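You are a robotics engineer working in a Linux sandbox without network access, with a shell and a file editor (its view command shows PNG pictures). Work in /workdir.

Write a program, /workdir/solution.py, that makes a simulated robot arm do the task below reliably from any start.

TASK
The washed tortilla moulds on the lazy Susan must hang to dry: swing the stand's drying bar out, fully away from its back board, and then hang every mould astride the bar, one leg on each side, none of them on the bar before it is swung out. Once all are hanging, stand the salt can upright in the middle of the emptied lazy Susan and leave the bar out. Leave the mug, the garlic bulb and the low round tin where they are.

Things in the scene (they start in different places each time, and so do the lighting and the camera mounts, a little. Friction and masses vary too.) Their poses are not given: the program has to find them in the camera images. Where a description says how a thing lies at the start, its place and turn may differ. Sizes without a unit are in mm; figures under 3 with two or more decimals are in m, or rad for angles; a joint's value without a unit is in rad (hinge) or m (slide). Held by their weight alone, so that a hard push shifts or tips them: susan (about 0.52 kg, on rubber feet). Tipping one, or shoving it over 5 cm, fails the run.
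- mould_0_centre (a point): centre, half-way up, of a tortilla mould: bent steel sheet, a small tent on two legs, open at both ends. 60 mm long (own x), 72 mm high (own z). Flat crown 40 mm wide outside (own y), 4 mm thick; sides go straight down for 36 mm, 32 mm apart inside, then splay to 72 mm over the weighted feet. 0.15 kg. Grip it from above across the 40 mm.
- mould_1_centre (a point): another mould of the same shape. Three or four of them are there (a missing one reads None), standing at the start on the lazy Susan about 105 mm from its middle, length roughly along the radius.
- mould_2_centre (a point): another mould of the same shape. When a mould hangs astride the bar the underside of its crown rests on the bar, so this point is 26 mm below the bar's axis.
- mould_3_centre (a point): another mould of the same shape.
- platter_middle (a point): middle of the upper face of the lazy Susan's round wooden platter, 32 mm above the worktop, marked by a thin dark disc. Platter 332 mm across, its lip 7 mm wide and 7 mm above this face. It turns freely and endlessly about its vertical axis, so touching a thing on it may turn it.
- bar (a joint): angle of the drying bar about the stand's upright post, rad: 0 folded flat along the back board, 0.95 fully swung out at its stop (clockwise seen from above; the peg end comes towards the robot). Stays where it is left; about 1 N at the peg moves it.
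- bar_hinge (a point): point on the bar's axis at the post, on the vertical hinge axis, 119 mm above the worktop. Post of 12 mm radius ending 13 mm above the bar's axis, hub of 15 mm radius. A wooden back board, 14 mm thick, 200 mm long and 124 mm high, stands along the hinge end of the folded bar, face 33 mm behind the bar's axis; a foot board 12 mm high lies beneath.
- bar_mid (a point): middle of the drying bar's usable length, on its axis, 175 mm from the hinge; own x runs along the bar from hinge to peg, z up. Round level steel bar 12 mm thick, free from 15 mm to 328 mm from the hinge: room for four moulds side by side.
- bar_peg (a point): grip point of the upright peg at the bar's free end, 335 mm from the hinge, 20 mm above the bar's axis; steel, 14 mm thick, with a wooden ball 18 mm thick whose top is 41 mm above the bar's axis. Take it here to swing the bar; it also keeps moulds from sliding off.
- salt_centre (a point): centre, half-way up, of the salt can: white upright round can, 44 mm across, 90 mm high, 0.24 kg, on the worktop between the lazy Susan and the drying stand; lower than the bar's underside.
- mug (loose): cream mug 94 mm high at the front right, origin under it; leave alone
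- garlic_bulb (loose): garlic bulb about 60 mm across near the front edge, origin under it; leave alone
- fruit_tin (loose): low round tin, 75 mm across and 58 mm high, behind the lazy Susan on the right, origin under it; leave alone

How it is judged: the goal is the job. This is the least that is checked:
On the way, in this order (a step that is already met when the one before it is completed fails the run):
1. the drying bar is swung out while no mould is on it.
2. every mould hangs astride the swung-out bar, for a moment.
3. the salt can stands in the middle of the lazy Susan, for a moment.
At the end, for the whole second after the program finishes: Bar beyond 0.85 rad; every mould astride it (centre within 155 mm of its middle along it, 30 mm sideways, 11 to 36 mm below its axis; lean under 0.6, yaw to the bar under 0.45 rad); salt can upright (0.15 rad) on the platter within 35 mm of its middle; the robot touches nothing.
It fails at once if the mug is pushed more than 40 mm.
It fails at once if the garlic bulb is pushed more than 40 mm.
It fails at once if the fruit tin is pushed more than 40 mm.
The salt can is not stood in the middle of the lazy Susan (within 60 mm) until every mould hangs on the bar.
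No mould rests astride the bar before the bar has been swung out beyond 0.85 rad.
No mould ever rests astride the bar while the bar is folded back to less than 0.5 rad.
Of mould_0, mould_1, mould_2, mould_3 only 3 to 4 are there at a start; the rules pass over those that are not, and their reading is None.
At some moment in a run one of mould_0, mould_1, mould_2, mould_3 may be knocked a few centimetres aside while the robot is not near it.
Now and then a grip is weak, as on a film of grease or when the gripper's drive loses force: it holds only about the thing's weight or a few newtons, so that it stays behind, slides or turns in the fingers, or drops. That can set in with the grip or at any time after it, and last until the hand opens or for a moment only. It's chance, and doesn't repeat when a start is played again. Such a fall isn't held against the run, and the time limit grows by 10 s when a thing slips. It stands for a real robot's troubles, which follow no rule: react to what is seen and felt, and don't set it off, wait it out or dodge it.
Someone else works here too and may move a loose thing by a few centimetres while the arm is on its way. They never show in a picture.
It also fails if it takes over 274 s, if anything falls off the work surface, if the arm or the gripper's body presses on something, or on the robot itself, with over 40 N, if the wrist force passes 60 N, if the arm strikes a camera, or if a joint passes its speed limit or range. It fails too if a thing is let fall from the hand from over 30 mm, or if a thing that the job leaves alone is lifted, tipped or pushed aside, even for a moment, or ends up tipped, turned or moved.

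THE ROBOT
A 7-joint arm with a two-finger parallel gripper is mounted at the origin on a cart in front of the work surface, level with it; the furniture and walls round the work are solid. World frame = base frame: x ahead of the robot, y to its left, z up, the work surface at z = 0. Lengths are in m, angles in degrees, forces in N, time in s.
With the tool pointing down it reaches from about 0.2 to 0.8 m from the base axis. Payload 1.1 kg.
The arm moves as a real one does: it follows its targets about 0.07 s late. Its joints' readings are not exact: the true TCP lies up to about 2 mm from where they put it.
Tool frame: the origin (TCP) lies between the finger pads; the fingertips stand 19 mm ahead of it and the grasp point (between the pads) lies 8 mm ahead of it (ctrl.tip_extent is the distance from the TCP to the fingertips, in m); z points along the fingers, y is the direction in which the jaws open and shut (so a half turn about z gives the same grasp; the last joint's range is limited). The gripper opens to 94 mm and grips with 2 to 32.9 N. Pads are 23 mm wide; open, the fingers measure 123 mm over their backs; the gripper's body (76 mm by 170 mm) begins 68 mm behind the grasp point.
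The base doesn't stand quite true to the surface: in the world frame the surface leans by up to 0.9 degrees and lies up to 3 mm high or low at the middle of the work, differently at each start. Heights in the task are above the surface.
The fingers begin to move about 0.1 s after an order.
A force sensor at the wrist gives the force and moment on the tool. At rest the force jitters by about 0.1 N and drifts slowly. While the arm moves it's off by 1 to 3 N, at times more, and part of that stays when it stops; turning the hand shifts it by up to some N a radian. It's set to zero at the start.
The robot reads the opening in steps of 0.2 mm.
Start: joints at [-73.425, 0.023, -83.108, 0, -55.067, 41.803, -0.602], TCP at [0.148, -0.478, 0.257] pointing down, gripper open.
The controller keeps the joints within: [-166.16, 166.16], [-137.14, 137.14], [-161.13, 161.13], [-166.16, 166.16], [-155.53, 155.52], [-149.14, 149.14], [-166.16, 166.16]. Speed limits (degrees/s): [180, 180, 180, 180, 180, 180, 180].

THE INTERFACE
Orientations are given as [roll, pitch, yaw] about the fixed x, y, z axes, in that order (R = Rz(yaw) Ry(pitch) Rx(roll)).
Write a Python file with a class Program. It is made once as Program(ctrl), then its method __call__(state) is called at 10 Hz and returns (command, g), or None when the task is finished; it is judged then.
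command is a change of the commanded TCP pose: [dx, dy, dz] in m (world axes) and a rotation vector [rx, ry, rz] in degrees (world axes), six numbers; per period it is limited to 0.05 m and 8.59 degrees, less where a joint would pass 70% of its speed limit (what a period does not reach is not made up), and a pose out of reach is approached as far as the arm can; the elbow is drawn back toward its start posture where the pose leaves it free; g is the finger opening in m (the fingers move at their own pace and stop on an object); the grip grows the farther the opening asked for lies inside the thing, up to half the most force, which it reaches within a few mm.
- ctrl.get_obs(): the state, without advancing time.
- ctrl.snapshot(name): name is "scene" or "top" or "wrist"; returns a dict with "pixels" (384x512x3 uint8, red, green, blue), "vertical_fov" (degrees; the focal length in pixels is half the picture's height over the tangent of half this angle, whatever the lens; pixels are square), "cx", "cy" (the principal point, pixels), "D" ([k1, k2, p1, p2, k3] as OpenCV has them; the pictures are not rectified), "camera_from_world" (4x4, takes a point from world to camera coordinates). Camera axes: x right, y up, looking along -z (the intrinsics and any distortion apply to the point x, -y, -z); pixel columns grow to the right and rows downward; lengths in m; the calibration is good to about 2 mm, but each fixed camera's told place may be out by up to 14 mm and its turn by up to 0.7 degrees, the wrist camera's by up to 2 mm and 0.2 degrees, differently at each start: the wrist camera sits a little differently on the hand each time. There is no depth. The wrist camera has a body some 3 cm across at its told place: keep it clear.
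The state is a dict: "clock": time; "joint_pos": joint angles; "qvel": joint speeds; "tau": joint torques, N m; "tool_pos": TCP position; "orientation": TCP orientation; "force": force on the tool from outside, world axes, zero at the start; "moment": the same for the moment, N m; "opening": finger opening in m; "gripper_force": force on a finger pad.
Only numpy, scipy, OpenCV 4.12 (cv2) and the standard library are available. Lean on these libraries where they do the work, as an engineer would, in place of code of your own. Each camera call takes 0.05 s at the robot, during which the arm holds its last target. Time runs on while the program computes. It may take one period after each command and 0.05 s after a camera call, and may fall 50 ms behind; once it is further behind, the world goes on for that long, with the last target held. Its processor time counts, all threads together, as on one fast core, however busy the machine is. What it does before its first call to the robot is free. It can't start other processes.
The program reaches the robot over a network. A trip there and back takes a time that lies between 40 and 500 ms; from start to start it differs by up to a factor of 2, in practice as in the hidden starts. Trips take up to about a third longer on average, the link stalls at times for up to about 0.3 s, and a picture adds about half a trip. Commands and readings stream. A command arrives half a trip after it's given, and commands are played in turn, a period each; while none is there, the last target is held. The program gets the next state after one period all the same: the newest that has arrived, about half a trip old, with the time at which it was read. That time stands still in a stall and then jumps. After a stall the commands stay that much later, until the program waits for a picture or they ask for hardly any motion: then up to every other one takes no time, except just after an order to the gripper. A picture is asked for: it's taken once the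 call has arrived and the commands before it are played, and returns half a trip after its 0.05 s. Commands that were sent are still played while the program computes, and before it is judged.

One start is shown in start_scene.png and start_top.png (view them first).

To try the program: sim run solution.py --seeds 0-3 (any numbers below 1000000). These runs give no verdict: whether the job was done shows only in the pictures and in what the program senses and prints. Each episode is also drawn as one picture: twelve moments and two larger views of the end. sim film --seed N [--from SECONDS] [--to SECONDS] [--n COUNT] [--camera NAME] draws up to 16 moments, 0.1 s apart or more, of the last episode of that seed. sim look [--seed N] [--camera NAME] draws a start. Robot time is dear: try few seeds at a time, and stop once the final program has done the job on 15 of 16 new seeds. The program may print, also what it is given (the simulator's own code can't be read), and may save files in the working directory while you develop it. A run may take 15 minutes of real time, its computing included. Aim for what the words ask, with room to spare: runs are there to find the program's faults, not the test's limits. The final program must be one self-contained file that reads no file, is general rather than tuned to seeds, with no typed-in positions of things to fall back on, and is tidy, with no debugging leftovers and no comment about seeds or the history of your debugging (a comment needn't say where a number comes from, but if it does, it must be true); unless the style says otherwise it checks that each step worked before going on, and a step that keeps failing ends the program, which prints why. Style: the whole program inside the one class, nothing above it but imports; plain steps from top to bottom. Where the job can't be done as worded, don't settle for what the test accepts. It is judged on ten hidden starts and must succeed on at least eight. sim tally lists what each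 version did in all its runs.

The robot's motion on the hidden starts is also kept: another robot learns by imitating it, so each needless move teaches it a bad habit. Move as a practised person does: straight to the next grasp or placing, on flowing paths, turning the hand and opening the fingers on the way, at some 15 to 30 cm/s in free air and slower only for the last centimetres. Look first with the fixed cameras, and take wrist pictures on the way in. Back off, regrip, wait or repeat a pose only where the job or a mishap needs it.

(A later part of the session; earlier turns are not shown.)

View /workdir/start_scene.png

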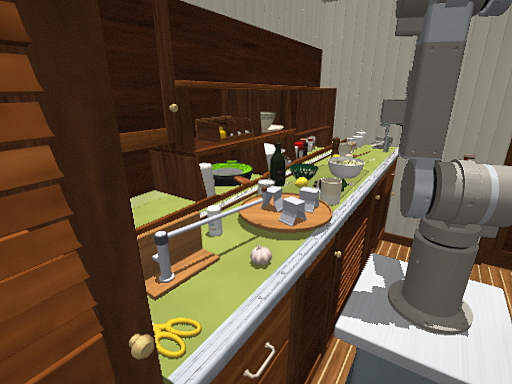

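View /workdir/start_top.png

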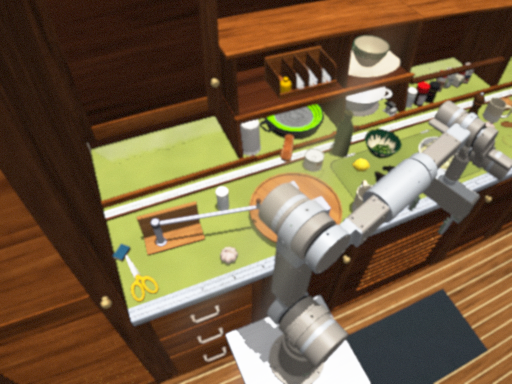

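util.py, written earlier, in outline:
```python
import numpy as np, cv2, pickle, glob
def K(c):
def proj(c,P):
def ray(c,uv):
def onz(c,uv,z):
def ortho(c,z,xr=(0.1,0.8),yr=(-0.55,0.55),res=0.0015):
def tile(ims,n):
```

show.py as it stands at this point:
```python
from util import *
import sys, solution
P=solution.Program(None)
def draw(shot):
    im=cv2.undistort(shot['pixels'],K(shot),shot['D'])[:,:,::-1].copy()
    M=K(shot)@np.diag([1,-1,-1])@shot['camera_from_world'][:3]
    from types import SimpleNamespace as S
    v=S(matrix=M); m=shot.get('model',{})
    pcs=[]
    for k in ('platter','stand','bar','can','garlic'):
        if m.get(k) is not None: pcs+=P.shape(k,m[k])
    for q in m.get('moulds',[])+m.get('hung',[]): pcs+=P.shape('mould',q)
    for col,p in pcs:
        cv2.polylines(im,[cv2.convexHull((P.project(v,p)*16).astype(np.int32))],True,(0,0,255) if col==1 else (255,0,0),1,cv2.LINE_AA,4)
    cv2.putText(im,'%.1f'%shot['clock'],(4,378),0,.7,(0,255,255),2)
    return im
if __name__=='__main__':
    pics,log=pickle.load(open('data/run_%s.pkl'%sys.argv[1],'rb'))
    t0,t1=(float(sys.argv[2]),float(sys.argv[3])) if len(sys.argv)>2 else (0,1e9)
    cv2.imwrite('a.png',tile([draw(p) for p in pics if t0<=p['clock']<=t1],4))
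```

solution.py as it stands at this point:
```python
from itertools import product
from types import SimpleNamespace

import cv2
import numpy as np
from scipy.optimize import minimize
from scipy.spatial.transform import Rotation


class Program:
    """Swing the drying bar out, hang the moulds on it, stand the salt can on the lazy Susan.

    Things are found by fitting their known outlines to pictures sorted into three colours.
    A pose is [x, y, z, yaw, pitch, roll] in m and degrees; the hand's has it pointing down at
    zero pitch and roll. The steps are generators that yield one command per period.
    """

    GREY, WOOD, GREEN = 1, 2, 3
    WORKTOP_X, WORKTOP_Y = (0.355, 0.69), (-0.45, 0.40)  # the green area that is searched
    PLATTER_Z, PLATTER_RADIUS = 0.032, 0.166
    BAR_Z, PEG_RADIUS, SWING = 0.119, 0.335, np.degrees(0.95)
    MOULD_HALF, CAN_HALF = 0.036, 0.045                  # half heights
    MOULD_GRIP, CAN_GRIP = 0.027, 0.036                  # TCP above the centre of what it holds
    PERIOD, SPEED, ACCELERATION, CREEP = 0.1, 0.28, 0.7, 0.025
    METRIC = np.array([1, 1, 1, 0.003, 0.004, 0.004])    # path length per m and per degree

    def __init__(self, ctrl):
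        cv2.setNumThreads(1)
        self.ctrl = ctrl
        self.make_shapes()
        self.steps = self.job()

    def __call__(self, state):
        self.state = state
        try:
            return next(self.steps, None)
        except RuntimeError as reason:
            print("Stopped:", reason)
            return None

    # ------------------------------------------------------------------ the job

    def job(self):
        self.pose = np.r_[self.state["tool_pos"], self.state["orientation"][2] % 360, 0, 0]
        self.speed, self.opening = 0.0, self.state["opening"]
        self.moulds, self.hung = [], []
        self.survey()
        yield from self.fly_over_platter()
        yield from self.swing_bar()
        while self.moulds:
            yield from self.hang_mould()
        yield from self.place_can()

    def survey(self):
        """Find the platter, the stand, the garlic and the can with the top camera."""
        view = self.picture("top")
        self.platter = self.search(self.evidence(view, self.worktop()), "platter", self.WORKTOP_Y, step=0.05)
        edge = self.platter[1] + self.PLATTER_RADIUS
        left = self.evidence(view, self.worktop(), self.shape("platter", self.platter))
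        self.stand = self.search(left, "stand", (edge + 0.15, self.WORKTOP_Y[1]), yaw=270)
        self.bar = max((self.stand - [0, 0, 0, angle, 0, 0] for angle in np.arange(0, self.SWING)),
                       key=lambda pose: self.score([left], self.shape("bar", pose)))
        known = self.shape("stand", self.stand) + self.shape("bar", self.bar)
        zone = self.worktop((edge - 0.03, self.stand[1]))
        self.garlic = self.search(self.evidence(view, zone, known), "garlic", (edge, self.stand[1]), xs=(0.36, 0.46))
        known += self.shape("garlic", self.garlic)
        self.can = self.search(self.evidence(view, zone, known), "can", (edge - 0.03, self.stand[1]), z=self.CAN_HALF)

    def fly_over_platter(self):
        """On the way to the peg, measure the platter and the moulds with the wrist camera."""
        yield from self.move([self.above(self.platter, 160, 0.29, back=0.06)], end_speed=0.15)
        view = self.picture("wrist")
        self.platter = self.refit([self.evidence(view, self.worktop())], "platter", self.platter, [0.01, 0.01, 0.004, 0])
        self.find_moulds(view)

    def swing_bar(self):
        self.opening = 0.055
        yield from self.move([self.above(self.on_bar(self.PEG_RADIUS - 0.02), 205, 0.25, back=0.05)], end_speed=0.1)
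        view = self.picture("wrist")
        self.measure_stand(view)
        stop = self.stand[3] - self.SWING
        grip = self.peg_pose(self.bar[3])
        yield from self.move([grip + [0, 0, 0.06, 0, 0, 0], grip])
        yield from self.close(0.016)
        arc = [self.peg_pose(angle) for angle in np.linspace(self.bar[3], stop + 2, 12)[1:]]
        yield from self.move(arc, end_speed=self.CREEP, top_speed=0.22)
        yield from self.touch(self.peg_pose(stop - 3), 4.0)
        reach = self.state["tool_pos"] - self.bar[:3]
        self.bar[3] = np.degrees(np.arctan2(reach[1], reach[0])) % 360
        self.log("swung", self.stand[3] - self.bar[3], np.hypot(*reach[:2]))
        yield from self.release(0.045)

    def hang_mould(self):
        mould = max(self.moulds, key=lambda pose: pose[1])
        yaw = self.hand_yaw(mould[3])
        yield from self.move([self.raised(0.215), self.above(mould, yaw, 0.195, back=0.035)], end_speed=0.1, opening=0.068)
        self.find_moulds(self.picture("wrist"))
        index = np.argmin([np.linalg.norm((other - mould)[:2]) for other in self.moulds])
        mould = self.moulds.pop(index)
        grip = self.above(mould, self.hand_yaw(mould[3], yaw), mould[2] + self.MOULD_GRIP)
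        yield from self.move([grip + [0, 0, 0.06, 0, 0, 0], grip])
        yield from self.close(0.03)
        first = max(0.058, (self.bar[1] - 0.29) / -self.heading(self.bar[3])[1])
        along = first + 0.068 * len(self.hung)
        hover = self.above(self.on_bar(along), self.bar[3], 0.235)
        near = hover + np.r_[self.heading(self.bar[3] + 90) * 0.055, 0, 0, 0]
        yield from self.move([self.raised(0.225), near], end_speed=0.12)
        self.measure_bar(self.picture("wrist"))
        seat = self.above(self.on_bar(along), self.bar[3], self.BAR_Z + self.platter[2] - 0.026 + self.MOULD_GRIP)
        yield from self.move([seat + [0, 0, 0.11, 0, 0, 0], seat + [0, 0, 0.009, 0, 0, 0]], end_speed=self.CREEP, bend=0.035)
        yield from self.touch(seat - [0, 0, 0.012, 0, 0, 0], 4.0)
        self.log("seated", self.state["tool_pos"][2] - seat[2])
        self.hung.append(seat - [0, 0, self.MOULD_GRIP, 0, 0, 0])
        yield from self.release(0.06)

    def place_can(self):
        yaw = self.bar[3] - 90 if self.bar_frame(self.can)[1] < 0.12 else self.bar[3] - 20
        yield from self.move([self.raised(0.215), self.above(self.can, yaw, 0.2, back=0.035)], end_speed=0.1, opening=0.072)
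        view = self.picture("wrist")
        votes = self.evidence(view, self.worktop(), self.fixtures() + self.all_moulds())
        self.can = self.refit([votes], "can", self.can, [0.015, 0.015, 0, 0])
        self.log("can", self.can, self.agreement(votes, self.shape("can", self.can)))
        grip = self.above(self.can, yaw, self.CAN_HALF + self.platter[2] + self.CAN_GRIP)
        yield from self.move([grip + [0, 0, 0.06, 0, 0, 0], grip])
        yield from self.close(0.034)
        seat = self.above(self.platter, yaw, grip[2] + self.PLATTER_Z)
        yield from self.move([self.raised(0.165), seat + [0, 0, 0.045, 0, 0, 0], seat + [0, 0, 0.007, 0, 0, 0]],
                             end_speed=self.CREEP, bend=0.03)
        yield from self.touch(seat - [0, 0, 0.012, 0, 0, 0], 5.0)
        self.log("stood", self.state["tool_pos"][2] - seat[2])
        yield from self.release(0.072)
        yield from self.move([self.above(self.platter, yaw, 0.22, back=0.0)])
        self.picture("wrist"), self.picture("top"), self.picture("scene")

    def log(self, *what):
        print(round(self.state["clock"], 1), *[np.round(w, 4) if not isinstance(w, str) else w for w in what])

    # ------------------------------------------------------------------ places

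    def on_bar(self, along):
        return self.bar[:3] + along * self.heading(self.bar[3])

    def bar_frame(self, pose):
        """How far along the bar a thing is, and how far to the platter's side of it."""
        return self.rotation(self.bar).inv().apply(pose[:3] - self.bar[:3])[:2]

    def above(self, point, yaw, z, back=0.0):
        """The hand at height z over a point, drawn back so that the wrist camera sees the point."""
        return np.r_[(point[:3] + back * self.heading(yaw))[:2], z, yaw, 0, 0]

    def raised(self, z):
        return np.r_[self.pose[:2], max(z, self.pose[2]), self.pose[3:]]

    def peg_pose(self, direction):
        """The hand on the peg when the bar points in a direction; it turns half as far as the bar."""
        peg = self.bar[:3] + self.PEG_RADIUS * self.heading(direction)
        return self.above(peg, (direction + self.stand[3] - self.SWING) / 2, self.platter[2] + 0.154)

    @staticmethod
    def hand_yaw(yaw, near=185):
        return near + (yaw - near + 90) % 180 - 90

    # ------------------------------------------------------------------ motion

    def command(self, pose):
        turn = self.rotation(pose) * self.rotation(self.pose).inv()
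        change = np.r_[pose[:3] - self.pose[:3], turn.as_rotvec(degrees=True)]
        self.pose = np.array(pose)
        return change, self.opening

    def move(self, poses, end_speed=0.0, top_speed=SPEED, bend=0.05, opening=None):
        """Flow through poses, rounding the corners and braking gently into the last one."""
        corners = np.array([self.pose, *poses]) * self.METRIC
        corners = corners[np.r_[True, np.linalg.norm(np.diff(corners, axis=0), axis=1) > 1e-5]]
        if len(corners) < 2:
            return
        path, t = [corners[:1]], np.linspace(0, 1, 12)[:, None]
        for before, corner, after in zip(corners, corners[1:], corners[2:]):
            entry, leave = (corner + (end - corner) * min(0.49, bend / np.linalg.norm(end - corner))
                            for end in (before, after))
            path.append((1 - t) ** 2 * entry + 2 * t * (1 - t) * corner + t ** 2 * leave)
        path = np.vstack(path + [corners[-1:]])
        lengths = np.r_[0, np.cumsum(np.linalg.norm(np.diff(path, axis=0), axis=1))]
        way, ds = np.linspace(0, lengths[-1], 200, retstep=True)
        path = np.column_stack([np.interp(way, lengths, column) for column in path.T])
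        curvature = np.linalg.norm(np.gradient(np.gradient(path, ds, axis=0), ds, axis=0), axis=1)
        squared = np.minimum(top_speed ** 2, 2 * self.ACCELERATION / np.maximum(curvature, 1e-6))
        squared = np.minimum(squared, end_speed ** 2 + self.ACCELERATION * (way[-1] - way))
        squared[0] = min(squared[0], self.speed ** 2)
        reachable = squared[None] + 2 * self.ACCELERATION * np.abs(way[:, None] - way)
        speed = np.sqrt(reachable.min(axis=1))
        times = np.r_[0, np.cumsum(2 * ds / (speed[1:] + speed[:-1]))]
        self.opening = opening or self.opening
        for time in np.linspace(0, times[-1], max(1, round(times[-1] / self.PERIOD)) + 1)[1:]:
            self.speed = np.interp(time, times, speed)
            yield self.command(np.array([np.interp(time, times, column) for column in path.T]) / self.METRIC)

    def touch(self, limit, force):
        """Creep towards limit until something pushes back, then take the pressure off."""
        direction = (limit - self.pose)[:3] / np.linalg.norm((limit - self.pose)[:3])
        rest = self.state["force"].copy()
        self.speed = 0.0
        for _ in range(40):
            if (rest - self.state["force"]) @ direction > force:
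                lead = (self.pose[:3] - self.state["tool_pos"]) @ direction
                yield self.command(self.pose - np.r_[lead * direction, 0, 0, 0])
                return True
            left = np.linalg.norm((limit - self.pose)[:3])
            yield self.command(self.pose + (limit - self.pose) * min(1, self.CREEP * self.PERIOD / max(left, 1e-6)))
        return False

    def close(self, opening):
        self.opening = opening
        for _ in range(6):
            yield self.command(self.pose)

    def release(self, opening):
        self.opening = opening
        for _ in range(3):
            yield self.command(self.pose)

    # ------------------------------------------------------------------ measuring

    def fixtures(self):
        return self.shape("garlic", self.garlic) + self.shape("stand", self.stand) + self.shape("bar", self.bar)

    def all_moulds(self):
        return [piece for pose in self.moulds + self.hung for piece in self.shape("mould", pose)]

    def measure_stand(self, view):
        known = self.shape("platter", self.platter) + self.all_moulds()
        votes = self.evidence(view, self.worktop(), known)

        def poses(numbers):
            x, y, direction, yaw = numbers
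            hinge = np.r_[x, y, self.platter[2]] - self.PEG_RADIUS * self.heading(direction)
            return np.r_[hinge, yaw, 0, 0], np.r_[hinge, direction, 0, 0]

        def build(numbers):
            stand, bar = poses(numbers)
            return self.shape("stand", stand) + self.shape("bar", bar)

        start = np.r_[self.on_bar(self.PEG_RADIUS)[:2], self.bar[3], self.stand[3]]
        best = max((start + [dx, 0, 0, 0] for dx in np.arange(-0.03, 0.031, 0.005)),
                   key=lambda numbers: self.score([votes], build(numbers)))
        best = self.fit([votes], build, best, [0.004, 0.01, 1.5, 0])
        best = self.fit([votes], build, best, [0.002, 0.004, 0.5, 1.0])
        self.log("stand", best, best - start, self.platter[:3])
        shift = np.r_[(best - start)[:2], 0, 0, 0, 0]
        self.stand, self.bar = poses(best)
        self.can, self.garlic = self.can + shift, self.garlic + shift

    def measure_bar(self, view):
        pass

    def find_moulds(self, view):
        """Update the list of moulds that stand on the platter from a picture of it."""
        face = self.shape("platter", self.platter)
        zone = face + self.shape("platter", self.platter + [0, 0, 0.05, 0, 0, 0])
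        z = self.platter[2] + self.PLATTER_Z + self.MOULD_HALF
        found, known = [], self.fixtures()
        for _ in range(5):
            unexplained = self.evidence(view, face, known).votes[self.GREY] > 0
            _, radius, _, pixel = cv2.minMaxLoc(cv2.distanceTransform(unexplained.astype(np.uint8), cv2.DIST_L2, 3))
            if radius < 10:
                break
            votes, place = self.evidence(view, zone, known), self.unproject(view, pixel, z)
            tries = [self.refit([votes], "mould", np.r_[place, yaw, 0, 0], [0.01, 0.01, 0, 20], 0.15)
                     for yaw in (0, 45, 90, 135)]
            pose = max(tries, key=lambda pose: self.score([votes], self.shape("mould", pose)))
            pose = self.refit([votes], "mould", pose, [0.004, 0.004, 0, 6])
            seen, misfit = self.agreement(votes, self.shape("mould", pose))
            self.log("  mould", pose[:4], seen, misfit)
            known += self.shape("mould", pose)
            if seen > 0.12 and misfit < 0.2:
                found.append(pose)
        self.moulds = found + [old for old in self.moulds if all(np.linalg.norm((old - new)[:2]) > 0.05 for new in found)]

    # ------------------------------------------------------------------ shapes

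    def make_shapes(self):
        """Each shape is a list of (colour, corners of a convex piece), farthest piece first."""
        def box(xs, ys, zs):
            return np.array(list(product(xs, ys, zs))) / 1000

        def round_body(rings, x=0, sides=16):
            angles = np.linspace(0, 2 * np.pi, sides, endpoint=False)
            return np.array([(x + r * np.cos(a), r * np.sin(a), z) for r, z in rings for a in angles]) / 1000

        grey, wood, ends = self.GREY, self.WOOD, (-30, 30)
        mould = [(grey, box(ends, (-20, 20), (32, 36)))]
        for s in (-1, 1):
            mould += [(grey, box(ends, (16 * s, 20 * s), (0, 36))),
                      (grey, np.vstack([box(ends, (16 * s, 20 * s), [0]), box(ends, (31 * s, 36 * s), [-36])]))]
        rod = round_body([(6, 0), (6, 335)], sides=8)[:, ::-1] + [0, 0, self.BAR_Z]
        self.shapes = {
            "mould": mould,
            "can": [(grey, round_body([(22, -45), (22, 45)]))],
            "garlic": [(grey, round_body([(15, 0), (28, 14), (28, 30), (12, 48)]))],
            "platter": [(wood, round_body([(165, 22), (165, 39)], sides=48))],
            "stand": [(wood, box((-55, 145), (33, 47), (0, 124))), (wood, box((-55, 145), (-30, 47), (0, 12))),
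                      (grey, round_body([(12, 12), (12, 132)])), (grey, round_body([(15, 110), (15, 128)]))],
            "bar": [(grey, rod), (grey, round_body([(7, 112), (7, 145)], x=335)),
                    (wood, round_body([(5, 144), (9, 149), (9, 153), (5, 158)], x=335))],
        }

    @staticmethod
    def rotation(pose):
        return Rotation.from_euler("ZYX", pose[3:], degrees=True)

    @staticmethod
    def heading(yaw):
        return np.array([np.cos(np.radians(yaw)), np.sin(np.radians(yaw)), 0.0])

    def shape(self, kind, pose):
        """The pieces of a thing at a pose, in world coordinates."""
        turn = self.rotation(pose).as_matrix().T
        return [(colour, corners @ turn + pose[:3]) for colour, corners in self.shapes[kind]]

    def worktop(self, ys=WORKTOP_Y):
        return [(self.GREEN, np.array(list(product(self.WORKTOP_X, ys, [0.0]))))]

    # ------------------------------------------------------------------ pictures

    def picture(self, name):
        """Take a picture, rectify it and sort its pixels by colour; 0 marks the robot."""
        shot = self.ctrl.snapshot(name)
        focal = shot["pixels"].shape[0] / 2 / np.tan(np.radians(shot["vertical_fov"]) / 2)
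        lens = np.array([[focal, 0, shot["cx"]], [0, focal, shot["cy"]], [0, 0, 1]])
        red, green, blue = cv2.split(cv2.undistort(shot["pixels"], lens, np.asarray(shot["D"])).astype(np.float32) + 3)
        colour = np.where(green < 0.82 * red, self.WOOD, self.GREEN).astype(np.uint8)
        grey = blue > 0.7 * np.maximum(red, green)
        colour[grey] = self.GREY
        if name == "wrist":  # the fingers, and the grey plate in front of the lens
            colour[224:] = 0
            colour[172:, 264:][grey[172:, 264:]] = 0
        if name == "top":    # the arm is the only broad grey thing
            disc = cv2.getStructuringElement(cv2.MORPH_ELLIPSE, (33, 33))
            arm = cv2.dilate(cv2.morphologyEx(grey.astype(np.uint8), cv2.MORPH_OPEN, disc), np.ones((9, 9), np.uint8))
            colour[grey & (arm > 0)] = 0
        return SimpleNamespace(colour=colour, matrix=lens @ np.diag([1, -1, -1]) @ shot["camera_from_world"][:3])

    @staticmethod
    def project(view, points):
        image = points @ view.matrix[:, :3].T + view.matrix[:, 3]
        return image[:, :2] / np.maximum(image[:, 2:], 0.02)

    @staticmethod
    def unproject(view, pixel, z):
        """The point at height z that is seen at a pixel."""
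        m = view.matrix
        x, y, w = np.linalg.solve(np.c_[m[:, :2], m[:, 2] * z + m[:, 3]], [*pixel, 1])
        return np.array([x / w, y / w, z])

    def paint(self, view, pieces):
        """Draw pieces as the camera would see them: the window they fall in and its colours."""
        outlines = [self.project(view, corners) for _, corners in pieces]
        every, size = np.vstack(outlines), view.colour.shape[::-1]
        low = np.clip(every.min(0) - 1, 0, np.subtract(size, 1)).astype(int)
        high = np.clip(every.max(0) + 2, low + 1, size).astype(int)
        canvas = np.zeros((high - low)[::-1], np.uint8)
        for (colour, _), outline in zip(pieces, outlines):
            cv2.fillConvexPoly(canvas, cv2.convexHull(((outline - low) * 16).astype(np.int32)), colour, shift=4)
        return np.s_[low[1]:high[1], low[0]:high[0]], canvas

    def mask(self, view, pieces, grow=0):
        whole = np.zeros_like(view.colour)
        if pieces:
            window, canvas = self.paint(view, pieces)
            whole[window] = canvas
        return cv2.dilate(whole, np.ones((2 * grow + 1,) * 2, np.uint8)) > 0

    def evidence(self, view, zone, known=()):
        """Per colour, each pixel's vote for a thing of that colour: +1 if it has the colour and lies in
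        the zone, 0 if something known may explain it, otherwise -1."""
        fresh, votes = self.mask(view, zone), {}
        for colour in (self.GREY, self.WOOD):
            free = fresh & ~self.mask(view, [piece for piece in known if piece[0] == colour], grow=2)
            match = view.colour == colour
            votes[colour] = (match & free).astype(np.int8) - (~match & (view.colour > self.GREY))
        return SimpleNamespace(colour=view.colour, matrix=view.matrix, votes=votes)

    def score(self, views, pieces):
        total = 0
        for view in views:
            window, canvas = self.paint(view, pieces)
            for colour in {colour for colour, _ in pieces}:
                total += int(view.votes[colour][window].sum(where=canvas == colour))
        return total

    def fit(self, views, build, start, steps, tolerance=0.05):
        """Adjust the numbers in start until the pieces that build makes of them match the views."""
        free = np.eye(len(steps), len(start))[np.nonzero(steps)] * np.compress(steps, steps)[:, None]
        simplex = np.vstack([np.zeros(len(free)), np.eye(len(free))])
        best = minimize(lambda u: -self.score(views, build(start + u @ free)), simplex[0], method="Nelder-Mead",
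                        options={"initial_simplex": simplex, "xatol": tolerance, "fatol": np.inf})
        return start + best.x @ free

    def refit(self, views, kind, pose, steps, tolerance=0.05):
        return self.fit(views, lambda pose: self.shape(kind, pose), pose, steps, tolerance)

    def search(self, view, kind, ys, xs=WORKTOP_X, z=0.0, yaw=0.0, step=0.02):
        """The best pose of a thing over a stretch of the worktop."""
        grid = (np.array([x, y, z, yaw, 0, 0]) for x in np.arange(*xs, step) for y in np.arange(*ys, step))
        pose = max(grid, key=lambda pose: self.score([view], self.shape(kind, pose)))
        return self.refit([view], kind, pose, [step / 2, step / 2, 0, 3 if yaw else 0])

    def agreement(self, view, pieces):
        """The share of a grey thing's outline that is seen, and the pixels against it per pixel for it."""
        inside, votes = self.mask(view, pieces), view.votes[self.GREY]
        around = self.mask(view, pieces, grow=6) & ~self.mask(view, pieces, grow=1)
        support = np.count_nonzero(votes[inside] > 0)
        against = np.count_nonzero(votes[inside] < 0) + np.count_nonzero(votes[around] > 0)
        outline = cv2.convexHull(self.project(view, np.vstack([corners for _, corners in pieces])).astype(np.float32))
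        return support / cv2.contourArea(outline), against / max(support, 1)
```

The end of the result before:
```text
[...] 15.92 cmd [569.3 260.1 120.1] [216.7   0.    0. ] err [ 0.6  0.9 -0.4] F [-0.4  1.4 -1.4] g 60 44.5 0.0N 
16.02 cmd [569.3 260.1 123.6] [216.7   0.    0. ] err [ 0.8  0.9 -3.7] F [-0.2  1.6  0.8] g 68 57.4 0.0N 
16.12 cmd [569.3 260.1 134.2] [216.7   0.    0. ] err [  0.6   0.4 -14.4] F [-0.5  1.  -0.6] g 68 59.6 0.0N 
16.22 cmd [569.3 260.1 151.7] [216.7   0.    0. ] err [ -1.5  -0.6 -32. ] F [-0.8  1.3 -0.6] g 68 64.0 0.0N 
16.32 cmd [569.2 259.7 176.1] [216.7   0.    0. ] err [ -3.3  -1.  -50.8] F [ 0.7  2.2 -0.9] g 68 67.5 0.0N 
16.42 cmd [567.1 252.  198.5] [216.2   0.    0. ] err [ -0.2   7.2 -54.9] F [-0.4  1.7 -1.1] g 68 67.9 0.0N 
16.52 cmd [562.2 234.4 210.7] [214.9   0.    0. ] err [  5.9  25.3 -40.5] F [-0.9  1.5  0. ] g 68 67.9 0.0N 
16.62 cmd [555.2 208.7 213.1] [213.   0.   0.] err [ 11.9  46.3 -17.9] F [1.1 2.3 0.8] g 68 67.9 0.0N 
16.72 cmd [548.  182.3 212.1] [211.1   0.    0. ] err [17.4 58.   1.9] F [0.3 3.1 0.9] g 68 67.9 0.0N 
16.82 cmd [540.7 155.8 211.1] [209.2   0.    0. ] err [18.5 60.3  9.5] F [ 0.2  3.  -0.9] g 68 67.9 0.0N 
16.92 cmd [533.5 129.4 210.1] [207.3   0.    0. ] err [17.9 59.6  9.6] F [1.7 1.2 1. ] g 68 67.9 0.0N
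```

```bash
cd /workdir; python3 - <<'E'
s=open('solution.py').read()
tail=s[s.index("    # ------------------------------------------------------------------ shapes"):]
head='''from itertools import product
from types import SimpleNamespace

import cv2
import numpy as np
from scipy.optimize import minimize
from scipy.spatial.transform import Rotation


class Program:
    """Swing the drying bar out, hang the moulds on it, stand the salt can on the lazy Susan.

    Things are found by fitting their known outlines to pictures sorted into three colours.
    A pose is [x, y, z, yaw, pitch, roll] in m and degrees; the hand's has it pointing down at
    zero pitch and roll. The steps are generators that yield one command per period.
    """

    GREY, WOOD, GREEN = 1, 2, 3
    WORKTOP_X, WORKTOP_Y = (0.355, 0.69), (-0.45, 0.40)  # the green area that is searched
    PLATTER_Z, PLATTER_RADIUS = 0.032, 0.166
    BAR_Z, PEG_RADIUS, SWING = 0.119, 0.335, np.degrees(0.95)
    HANGING_Z = BAR_Z - 0.026
    HALF_HEIGHT = {"mould": 0.036, "can": 0.045, "garlic": 0.024}
    WIDTH = {"mould": 0.040, "can": 0.044}
    GRIP_HEIGHT = {"mould": 0.027, "can": 0.036}         # of the TCP above the thing's centre
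    CLEAR_Z = 0.215                                      # the empty hand passes over everything
    PERIOD, SPEED, ACCELERATION, CREEP = 0.1, 0.28, 0.7, 0.025
    METRIC = np.array([1, 1, 1, 0.003, 0.004, 0.004])    # path length per m and per degree
    UP = np.array([0, 0, 1.0, 0, 0, 0])

    class Mishap(Exception):
        """A step did not work and may be tried again."""

    def __init__(self, ctrl):
        cv2.setNumThreads(1)
        self.ctrl = ctrl
        self.make_shapes()
        self.things, self.held = [], None
        self.steps = self.job()

    def __call__(self, state):
        self.state = state
        try:
            return next(self.steps, None)
        except self.Mishap as reason:
            print("Stopped:", reason)
            return None

    # ------------------------------------------------------------------ the job

    def job(self):
        self.pose = np.r_[self.state["tool_pos"], self.state["orientation"][2] % 360, 0, 0]
        self.speed, self.opening = 0.0, self.state["opening"]
        self.survey()
        yield from self.look_at_platter(self.platter)
        yield from self.attempt(self.swing_bar)
        while self.waiting():
            yield from self.attempt(self.hang_mould)
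            if not self.waiting():
                yield from self.attempt(self.check_moulds)
        yield from self.attempt(self.place_can)
        self.log("done")

    def attempt(self, step):
        for _ in range(5):
            try:
                return (yield from step())
            except self.Mishap as mishap:
                reason = mishap
                self.log("MISHAP", step.__name__, str(reason))
                yield from self.back_off()
        raise self.Mishap(f"{step.__name__} kept failing: {reason}")

    def survey(self):
        """Find the platter, the stand, the can and the garlic with the top camera."""
        view = self.picture("top")
        self.platter = self.search(self.evidence(view, self.worktop()), "platter", self.WORKTOP_Y, step=0.05)
        edge = self.platter[1] + self.PLATTER_RADIUS
        left = self.evidence(view, self.worktop(), self.shape("platter", self.platter))
        self.stand = self.search(left, "stand", (edge + 0.15, self.WORKTOP_Y[1]), yaw=270)
        self.bar = max((self.stand - [0, 0, 0, angle, 0, 0] for angle in np.arange(0, self.SWING)),
                       key=lambda pose: self.score([left], self.shape("bar", pose)))
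        between, readings = (edge - 0.02, self.stand[1]), []
        for order in (("can", "garlic"), ("garlic", "can")):  # both are pale: keep the pairing that explains more
            known, total, things = self.furniture(), 0, []
            for kind in order:
                votes = self.evidence(view, self.worktop(between), known)
                pose = self.search(votes, kind, between, z=self.HALF_HEIGHT[kind])
                total += self.score([votes], self.shape(kind, pose))
                known += self.shape(kind, pose)
                things.append(SimpleNamespace(kind=kind, pose=pose, seen=0.1))
            readings.append((total, things))
        self.log("pairing", [total for total, _ in readings])
        self.things = max(readings, key=lambda reading: reading[0])[1]
        self.can = next(thing for thing in self.things if thing.kind == "can")

    def look_at_platter(self, point):
        """Measure the platter and the moulds on it while passing over them."""
        yield from self.move([self.above(point, 160, 0.31, back=0.055)], end_speed=0.15)
        view = self.picture("wrist")
        self.platter = self.refit([self.evidence(view, self.worktop())], "platter", self.platter, [0.01, 0.01, 0.004])
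        self.track([view])

    def swing_bar(self):
        """Take the peg loosely between the fingers and lead it round until the stop is felt."""
        self.opening = 0.055
        yield from self.move([self.above(self.on_bar(0.315), 205, 0.25, back=0.05)], end_speed=0.1)
        view = self.picture("wrist")
        self.measure_peg(view)
        self.track([view])
        grip = self.peg_pose(self.bar[3])
        yield from self.move([grip + 0.06 * self.UP, grip])
        yield from self.fingers(0.020)
        stop = self.stand[3] - self.SWING
        arc = [self.peg_pose(angle) for angle in np.linspace(self.bar[3], stop + 1.8, 12)[1:]]
        yield from self.move(arc, end_speed=self.CREEP, top_speed=0.22)
        yield from self.touch(self.peg_pose(stop - 3), "the bar's stop")
        reach = self.state["tool_pos"] - self.bar[:3]
        self.bar[3] = np.degrees(np.arctan2(reach[1], reach[0])) % 360
        self.log("swung", self.stand[3] - self.bar[3], np.hypot(*reach[:2]))
        self.stand[3] = self.bar[3] + self.SWING
        yield from self.fingers(0.045)

    def hang_mould(self):
        if not self.held:
            yield from self.pick(max(self.waiting(), key=lambda mould: mould.pose[1]))
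        beside = self.on_bar(self.free_slot()) + 0.055 * self.heading(self.bar[3] + 90)
        yield from self.move([self.raised(0.225), self.above(beside, self.bar[3], 0.235)], end_speed=0.12)
        view = self.picture("wrist")
        self.track([view])
        self.measure_bar(view)
        z = self.bar[2] + self.HANGING_Z + self.GRIP_HEIGHT["mould"]
        yield from self.put_down(self.above(self.on_bar(self.free_slot()), self.bar[3], z), 0.11)

    def check_moulds(self):
        """See that the last mould hangs too and that none is left on the platter."""
        yield from self.move([self.raised(0.23)])
        view = self.picture("wrist")
        self.track([view])
        self.picture("scene")

    def place_can(self):
        if not self.held:
            yield from self.pick(self.can)
        seat = self.above(self.platter, self.pose[3], self.resting_z("can", self.platter) + self.GRIP_HEIGHT["can"])
        yield from self.put_down(seat, 0.045, [self.raised(seat[2] + 0.05)])
        yield from self.move([self.above(self.platter, self.pose[3], 0.22)])
        self.track([self.picture("wrist")])
        self.picture("top"), self.picture("scene")

    # ------------------------------------------------------------------ handling

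    def pick(self, thing):
        """Reach for a thing, take a last look at it on the way in, and grip it."""
        width = self.WIDTH[thing.kind]
        for _ in range(3):
            look = self.above(thing.pose, self.grip_yaw(thing), 0.2, back=0.035)
            yield from self.move([self.raised(self.CLEAR_Z), look], end_speed=0.1, opening=width + 0.028)
            if thing in self.track([self.picture("wrist")]) and thing.seen > 0.3:
                break
        else:
            raise self.Mishap(f"the {thing.kind} is not where it was")
        grip = self.above(thing.pose, self.grip_yaw(thing), thing.pose[2] + self.GRIP_HEIGHT[thing.kind])
        yield from self.move([grip + 0.06 * self.UP, grip])
        yield from self.fingers(width - 0.01)
        if abs(self.state["opening"] - width) > 0.004:
            raise self.Mishap(f"the fingers did not close on the {thing.kind}")
        self.held = thing

    def put_down(self, seat, height, via=()):
        """Lower the held thing from a height until it is felt to rest, and let go."""
        yield from self.move([*via, seat + height * self.UP, seat + 0.007 * self.UP], end_speed=self.CREEP, bend=0.035)
        yield from self.touch(seat - 0.012 * self.UP, "a rest for the " + self.held.kind)
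        self.log("seated", self.state["tool_pos"][2] - seat[2])
        thing, self.held = self.held, None
        thing.pose = seat - self.GRIP_HEIGHT[thing.kind] * self.UP
        yield from self.fingers(self.WIDTH[thing.kind] + 0.02)

    def back_off(self):
        """After a mishap: stop, open the hand if it is empty, and rise."""
        self.speed = 0.0
        if not self.held:
            self.opening = max(self.opening, 0.06)
        yield self.command(np.r_[self.state["tool_pos"], self.pose[3:]], guarded=False)
        yield from self.move([self.raised(self.CLEAR_Z)], guarded=False)

    def log(self, *what):
        print(round(self.state["clock"], 1), *[np.round(w, 4) if not isinstance(w, str) else w for w in what])

    # ------------------------------------------------------------------ places

    def on_bar(self, along):
        return self.bar[:3] + along * self.heading(self.bar[3])

    def bar_frame(self, pose):
        """How far along the bar a thing is, how far to the platter's side of it, and how high."""
        return self.rotation(self.bar).inv().apply(pose[:3] - self.bar[:3])

    def hangs(self, thing):
        along, aside, z = self.bar_frame(thing.pose)
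        return thing.kind == "mould" and 0 < along < self.PEG_RADIUS and abs(aside) < 0.025 and z > 0.075

    def waiting(self):
        return [thing for thing in self.things if thing.kind == "mould" and not self.hangs(thing)]

    def free_slot(self):
        """The free place on the bar nearest to the hinge that keeps the hand off the cupboard."""
        taken = [self.bar_frame(thing.pose)[0] for thing in self.things if self.hangs(thing)]
        for along in np.arange(0.058, 0.295, 0.001):
            if self.on_bar(along)[1] < self.WORKTOP_Y[1] - 0.11 and all(abs(along - other) > 0.067 for other in taken):
                return along
        raise self.Mishap("no room is left on the bar")

    def resting_z(self, kind, place):
        on_platter = np.linalg.norm((place[:2] - self.platter[:2])) < self.PLATTER_RADIUS
        return self.platter[2] + self.PLATTER_Z * on_platter + self.HALF_HEIGHT[kind]

    def grip_yaw(self, thing):
        if thing.kind == "can":  # beside the bar the jaws must open along it
            return self.bar[3] - (90 if self.bar_frame(thing.pose)[1] < 0.12 else 0)
        near = np.clip(self.pose[3], 150, 195)
        return near + (thing.pose[3] - near + 90) % 180 - 90

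    def above(self, point, yaw, z, back=0.0):
        """The hand at height z over a point, drawn back so that the wrist camera sees the point."""
        return np.r_[(point[:3] + back * self.heading(yaw))[:2], z, yaw, 0, 0]

    def raised(self, z):
        return np.r_[self.pose[:2], max(z, self.pose[2]), self.pose[3:]]

    def peg_pose(self, direction):
        """The hand at the peg when the bar points in a direction; it turns half as far as the bar."""
        peg = self.bar[:3] + self.PEG_RADIUS * self.heading(direction)
        return self.above(peg, (direction + self.stand[3] - self.SWING) / 2, self.bar[2] + 0.156)

    # ------------------------------------------------------------------ motion

    def command(self, pose, guarded=True):
        """One period's command; raises a mishap if the held thing is gone or the hand meets something."""
        if self.held and self.state["opening"] < self.WIDTH[self.held.kind] - 0.007:
            thing, self.held = self.held, None
            thing.pose[:2], thing.seen = self.state["tool_pos"][:2], 0
            raise self.Mishap(f"the {thing.kind} slipped")
        if guarded and np.linalg.norm(self.state["force"]) > 15:
            raise self.Mishap("the hand ran into something")
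        turn = self.rotation(pose) * self.rotation(self.pose).inv()
        change = np.r_[pose[:3] - self.pose[:3], turn.as_rotvec(degrees=True)]
        self.pose = np.array(pose)
        return change, self.opening

    def move(self, poses, end_speed=0.0, top_speed=SPEED, bend=0.05, opening=None, guarded=True):
        """Flow through poses, rounding the corners and braking gently into the last one."""
        corners = np.array([self.pose, *poses]) * self.METRIC
        corners = corners[np.r_[True, np.linalg.norm(np.diff(corners, axis=0), axis=1) > 1e-5]]
        if len(corners) < 2:
            return
        path, t = [corners[:1]], np.linspace(0, 1, 12)[:, None]
        for before, corner, after in zip(corners, corners[1:], corners[2:]):
            entry, leave = (corner + (end - corner) * min(0.49, bend / np.linalg.norm(end - corner))
                            for end in (before, after))
            path.append((1 - t) ** 2 * entry + 2 * t * (1 - t) * corner + t ** 2 * leave)
        path = np.vstack(path + [corners[-1:]])
        lengths = np.r_[0, np.cumsum(np.linalg.norm(np.diff(path, axis=0), axis=1))]
        way, ds = np.linspace(0, lengths[-1], 200, retstep=True)
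        path = np.column_stack([np.interp(way, lengths, column) for column in path.T])
        curvature = np.linalg.norm(np.gradient(np.gradient(path, ds, axis=0), ds, axis=0), axis=1)
        squared = np.minimum(top_speed ** 2, 2 * self.ACCELERATION / np.maximum(curvature, 1e-6))
        squared = np.minimum(squared, end_speed ** 2 + self.ACCELERATION * (way[-1] - way))
        squared[0] = min(squared[0], self.speed ** 2)
        speed = np.sqrt(np.min(squared + 2 * self.ACCELERATION * np.abs(way[:, None] - way), axis=1))
        times = np.r_[0, np.cumsum(2 * ds / (speed[1:] + speed[:-1]))]
        self.opening = opening or self.opening
        for time in np.linspace(0, times[-1], max(1, round(times[-1] / self.PERIOD)) + 1)[1:]:
            self.speed = np.interp(time, times, speed)
            pose = np.array([np.interp(time, times, column) for column in path.T]) / self.METRIC
            yield self.command(pose, guarded)

    def touch(self, limit, what):
        """Creep towards limit until something pushes back, then take the pressure off."""
        way = limit - self.pose
        length = np.linalg.norm(way[:3])
        rest, end_time, self.speed = self.state["force"], self.state["clock"] + length / self.CREEP + 0.6, 0.0
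        while (rest - self.state["force"]) @ way[:3] / length < 4:
            if self.state["clock"] > end_time:
                raise self.Mishap(what + " was not felt")
            left = np.linalg.norm((limit - self.pose)[:3])
            yield self.command(self.pose + way / length * min(left, self.CREEP * self.PERIOD))
        lead = (self.pose[:3] - self.state["tool_pos"]) @ way[:3] / length
        yield self.command(self.pose - way / length * lead, guarded=False)

    def fingers(self, opening):
        """Stand still until the fingers have opened clear, reached the opening or met something."""
        before, self.opening = self.opening, opening
        for _ in range(15):
            yield self.command(self.pose, guarded=False)
            now = self.state["opening"]
            if now > opening - 0.016 and self.state["gripper_force"] < 0.5 and opening > before and _ > 1:
                return
            if opening < before and (now < opening + 0.002 or self.state["gripper_force"] > 8):
                return

    # ------------------------------------------------------------------ measuring

    def furniture(self):
        return self.shape("platter", self.platter) + self.shape("stand", self.stand) + self.shape("bar", self.bar)

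    def outlines(self, things):
        return [piece for thing in things for piece in self.shape(thing.kind, thing.pose)]

    def in_hand(self, view):
        if not self.held:
            return []
        return self.shape(self.held.kind, np.r_[view.hand - self.GRIP_HEIGHT[self.held.kind] * self.UP[:3], self.pose[3:]])

    def measure_peg(self, view):
        """Fit the peg's place and the bar's direction; the stand, the can and the garlic follow."""
        votes = self.evidence(view, self.worktop(), self.shape("platter", self.platter) + self.outlines(self.things))

        def bar(numbers):
            x, y, direction = numbers
            return np.r_[np.r_[x, y, self.platter[2]] - self.PEG_RADIUS * self.heading(direction), direction, 0, 0]

        start = np.r_[self.on_bar(self.PEG_RADIUS)[:2], self.bar[3]]
        across = np.r_[self.heading(self.bar[3] + 90)[:2], 0]
        best = max((start + offset * across for offset in np.arange(-0.04, 0.041, 0.005)),
                   key=lambda numbers: self.score([votes], self.shape("bar", bar(numbers))))
        for steps in ([0.006, 0.01, 1.5], [0.003, 0.004, 0.5]):
            best = self.fit([votes], lambda numbers: self.shape("bar", bar(numbers)), best, steps)
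        self.log("peg", best, best - start, self.platter[:3], self.agreement(votes, self.shape("bar", bar(best))))
        shift = np.r_[(bar(best) - self.bar)[:3], 0, 0, 0]
        self.bar, self.stand = bar(best), self.stand + shift
        for thing in self.things:
            if thing.kind != "mould" and thing.seen <= 0.1:
                thing.pose = thing.pose + shift

    def measure_bar(self, view):
        """Fit the bar's direction, and the hinge's place too if the post is in the picture."""
        loose = [thing for thing in self.things if thing is not self.held]
        votes = self.evidence(view, self.worktop(), self.outlines(loose) + self.in_hand(view))
        post_in_view = self.project(view, self.bar[None, :3] + [0, 0, self.BAR_Z])[0, 1] > 30

        def build(bar):
            return self.shape("stand", np.r_[bar[:3], self.stand[3:]]) + self.shape("bar", bar)

        bar = max((self.bar + [0, 0, 0, turn, 0, 0] for turn in sorted(range(-2, 20), key=abs)),
                  key=lambda bar: self.score([votes], build(bar)))
        bar = self.fit([votes], build, bar, [0.002 * post_in_view, 0.002 * post_in_view, 0, 0.7])
        self.log("bar", (bar - self.bar)[:4], self.stand[3] - bar[3])
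        self.bar, self.stand[:3] = bar, bar[:3]

    def track(self, views):
        """Explain each grey patch on the platter or the worktop as a thing; returns the things that were seen."""
        view = views[-1]
        area = self.shape("platter", self.platter) + self.worktop((self.platter[1] - 0.08, self.WORKTOP_Y[1] - 0.05))
        zone = self.worktop() + self.shape("platter", self.platter + 0.05 * self.UP) + area
        known, found = self.furniture() + self.in_hand(view), []
        pending = [thing for thing in self.things if thing is not self.held]
        patches = self.evidence(view, area, known).votes[self.GREY] > 0
        for _ in range(7):
            _, radius, _, pixel = cv2.minMaxLoc(cv2.distanceTransform(patches.astype(np.uint8), cv2.DIST_L2, 3))
            if radius < 9:
                break
            votes = [self.evidence(each, zone, known) for each in views]
            kind, pose = self.identify(votes, pixel, pending)
            pieces = self.shape(kind, pose)
            seen, misfit = self.agreement(self.evidence(view, zone, known + self.outlines(
                thing for thing in pending if np.linalg.norm((thing.pose - pose)[:2]) > 0.05)), pieces)
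            self.log("   ", kind, pose, seen, misfit)
            patches &= ~self.mask(view, pieces, grow=4)
            patches[max(pixel[1] - 20, 0):pixel[1] + 20, max(pixel[0] - 20, 0):pixel[0] + 20] = False
            if misfit > 0.15 or seen < 0.08:
                continue
            known += pieces
            thing = self.match(kind, pose, seen, pending)
            if thing:
                found.append(thing)
                pending = [other for other in pending if other is not thing]
        return found

    def identify(self, votes, pixel, pending):
        """The kind and pose that best explain the patch round a pixel."""
        place = self.unproject(votes[-1], pixel, 0.07)
        starts = [(thing.kind, thing.pose, 1.05) for thing in pending if np.linalg.norm((thing.pose[:3] - place)[:2]) < 0.07]
        on_platter = np.linalg.norm((place - self.platter[:3])[:2]) < self.PLATTER_RADIUS
        for kind, yaws in (("mould", (0, 45, 90, 135)), ("can", [0]), ("garlic", [0]))[:2 if on_platter else 3]:
            starts += [(kind, np.r_[place[:2], self.resting_z(kind, place), yaw, 0, 0], 1) for yaw in yaws]
        if abs(self.bar_frame(place)[1]) < 0.04:
            starts.append(("mould", self.above(place, self.bar[3], self.bar[2] + self.HANGING_Z), 1))
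        tries = [(kind, self.refit(votes, kind, pose, [0.01, 0.01, 0, 20 * (kind == "mould")], 0.15), weight)
                 for kind, pose, weight in starts]
        kind, pose, _ = max(tries, key=lambda each: each[2] * self.score(votes, self.shape(*each[:2])))
        return kind, self.refit(votes, kind, pose, [0.004, 0.004, 0, 6 * (kind == "mould")])

    def match(self, kind, pose, seen, pending):
        """Give a sighting to the thing it belongs to, or enter a new mould."""
        def distance(thing):
            return np.linalg.norm((thing.pose - pose)[:2])

        same = [thing for thing in pending if thing.kind == kind and
                (distance(thing) < 0.06 or seen > 0.4 and (thing.seen == 0 or kind != "mould"))]
        if same:
            thing = min(same, key=distance)
            if seen > min(thing.seen, 0.3):
                thing.pose, thing.seen = pose, seen
            return thing
        if kind == "mould" and (seen > 0.4 or np.linalg.norm((pose - self.platter)[:2]) < 0.14):
            self.things.append(SimpleNamespace(kind=kind, pose=pose, seen=seen))
            return self.things[-1]
        return None

'''
tail=tail.replace('round_body([(15, 0), (28, 14), (28, 30), (12, 48)])','round_body([(15, -24), (28, -10), (28, 6), (12, 24)])')
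tail=tail.replace('grey = blue > 0.7 * np.maximum(red, green)','grey = (blue > 0.7 * np.maximum(red, green)) & (red > 0.6 * blue)')
tail=tail.replace('''        return SimpleNamespace(colour=colour, matrix=lens @ np.diag([1, -1, -1]) @ shot["camera_from_world"][:3])''','''        matrix = lens @ np.diag([1, -1, -1]) @ shot["camera_from_world"][:3]
        return SimpleNamespace(colour=colour, matrix=matrix, hand=self.ctrl.get_obs()["tool_pos"])''')
tail=tail.replace('''lambda u: -self.score(views, build(start + u @ free)), simplex[0], method="Nelder-Mead",
                        options=''','''lambda u: u @ u - self.score(views, build(start + u @ free)), simplex[0],
                        method="Nelder-Mead", options=''')
head=head.replace('if thing in self.track([self.picture("wrist")]) and','if any(thing is other for other in self.track([self.picture("wrist")])) and')
open('solution.py','w').write(head+tail)
w=open('wrap.txt').read()
w=w.replace("('platter','stand','bar','can','garlic','moulds','hung')","('platter','stand','bar','things','held')")
w=w.replace("step=len(s.o._log))","step=len(s.o._log), obs=s.c.get_obs(), pose=s.o.pose.copy(), before=s.o._model())")
w=w.replace("return {k: pickle.loads(pickle.dumps(getattr(s, k))) for k in ('platter','stand','bar','things','held') if hasattr(s, k)}","return pickle.loads(pickle.dumps({k: getattr(s, k) for k in ('platter','stand','bar','things','held','can') if hasattr(s, k)}))")
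open('wrap.txt','w').write(w)
w=open('show.py').read()
w=w.replace("('platter','stand','bar','can','garlic')","('platter','stand','bar')").replace("for q in m.get('moulds',[])+m.get('hung',[]): pcs+=P.shape('mould',q)","pcs+=P.outlines([t for t in m.get('things',[]) if t is not m.get('held')])")
open('show.py','w').write(w)
E
cat > t4.py <<'E'
from util import *
import solution, show
np.set_printoptions(precision=3,suppress=True,linewidth=200)
class C:
    def snapshot(s,n): return s.d[n]
    def get_obs(s): return {'tool_pos':np.zeros(3)}
c=C(); ims=[]
for f in sorted(glob.glob('data/p_*')):
    c.d=pickle.load(open(f,'rb')); P=solution.Program(c); P.state={'clock':0}; P.survey()
    ims.append(cv2.resize(show.draw(dict(c.d['top'],clock=0,model=vars(P)))[140:300,100:380],None,fx=2,fy=2))
cv2.imwrite('a.png',tile(ims,3))
E
python3 t4.py
```

View /workdir/a.png

```text
0 pairing [127 242]
0 pairing [422 226]
0 pairing [471 298]
0 pairing [467 467]
0 pairing [109 239]
0 pairing [343 343]
0 pairing [385 385]
0 pairing [323 323]
0 pairing [392 181]
0 pairing [394 208]
0 pairing [431 230]
0 pairing [424 231]
```

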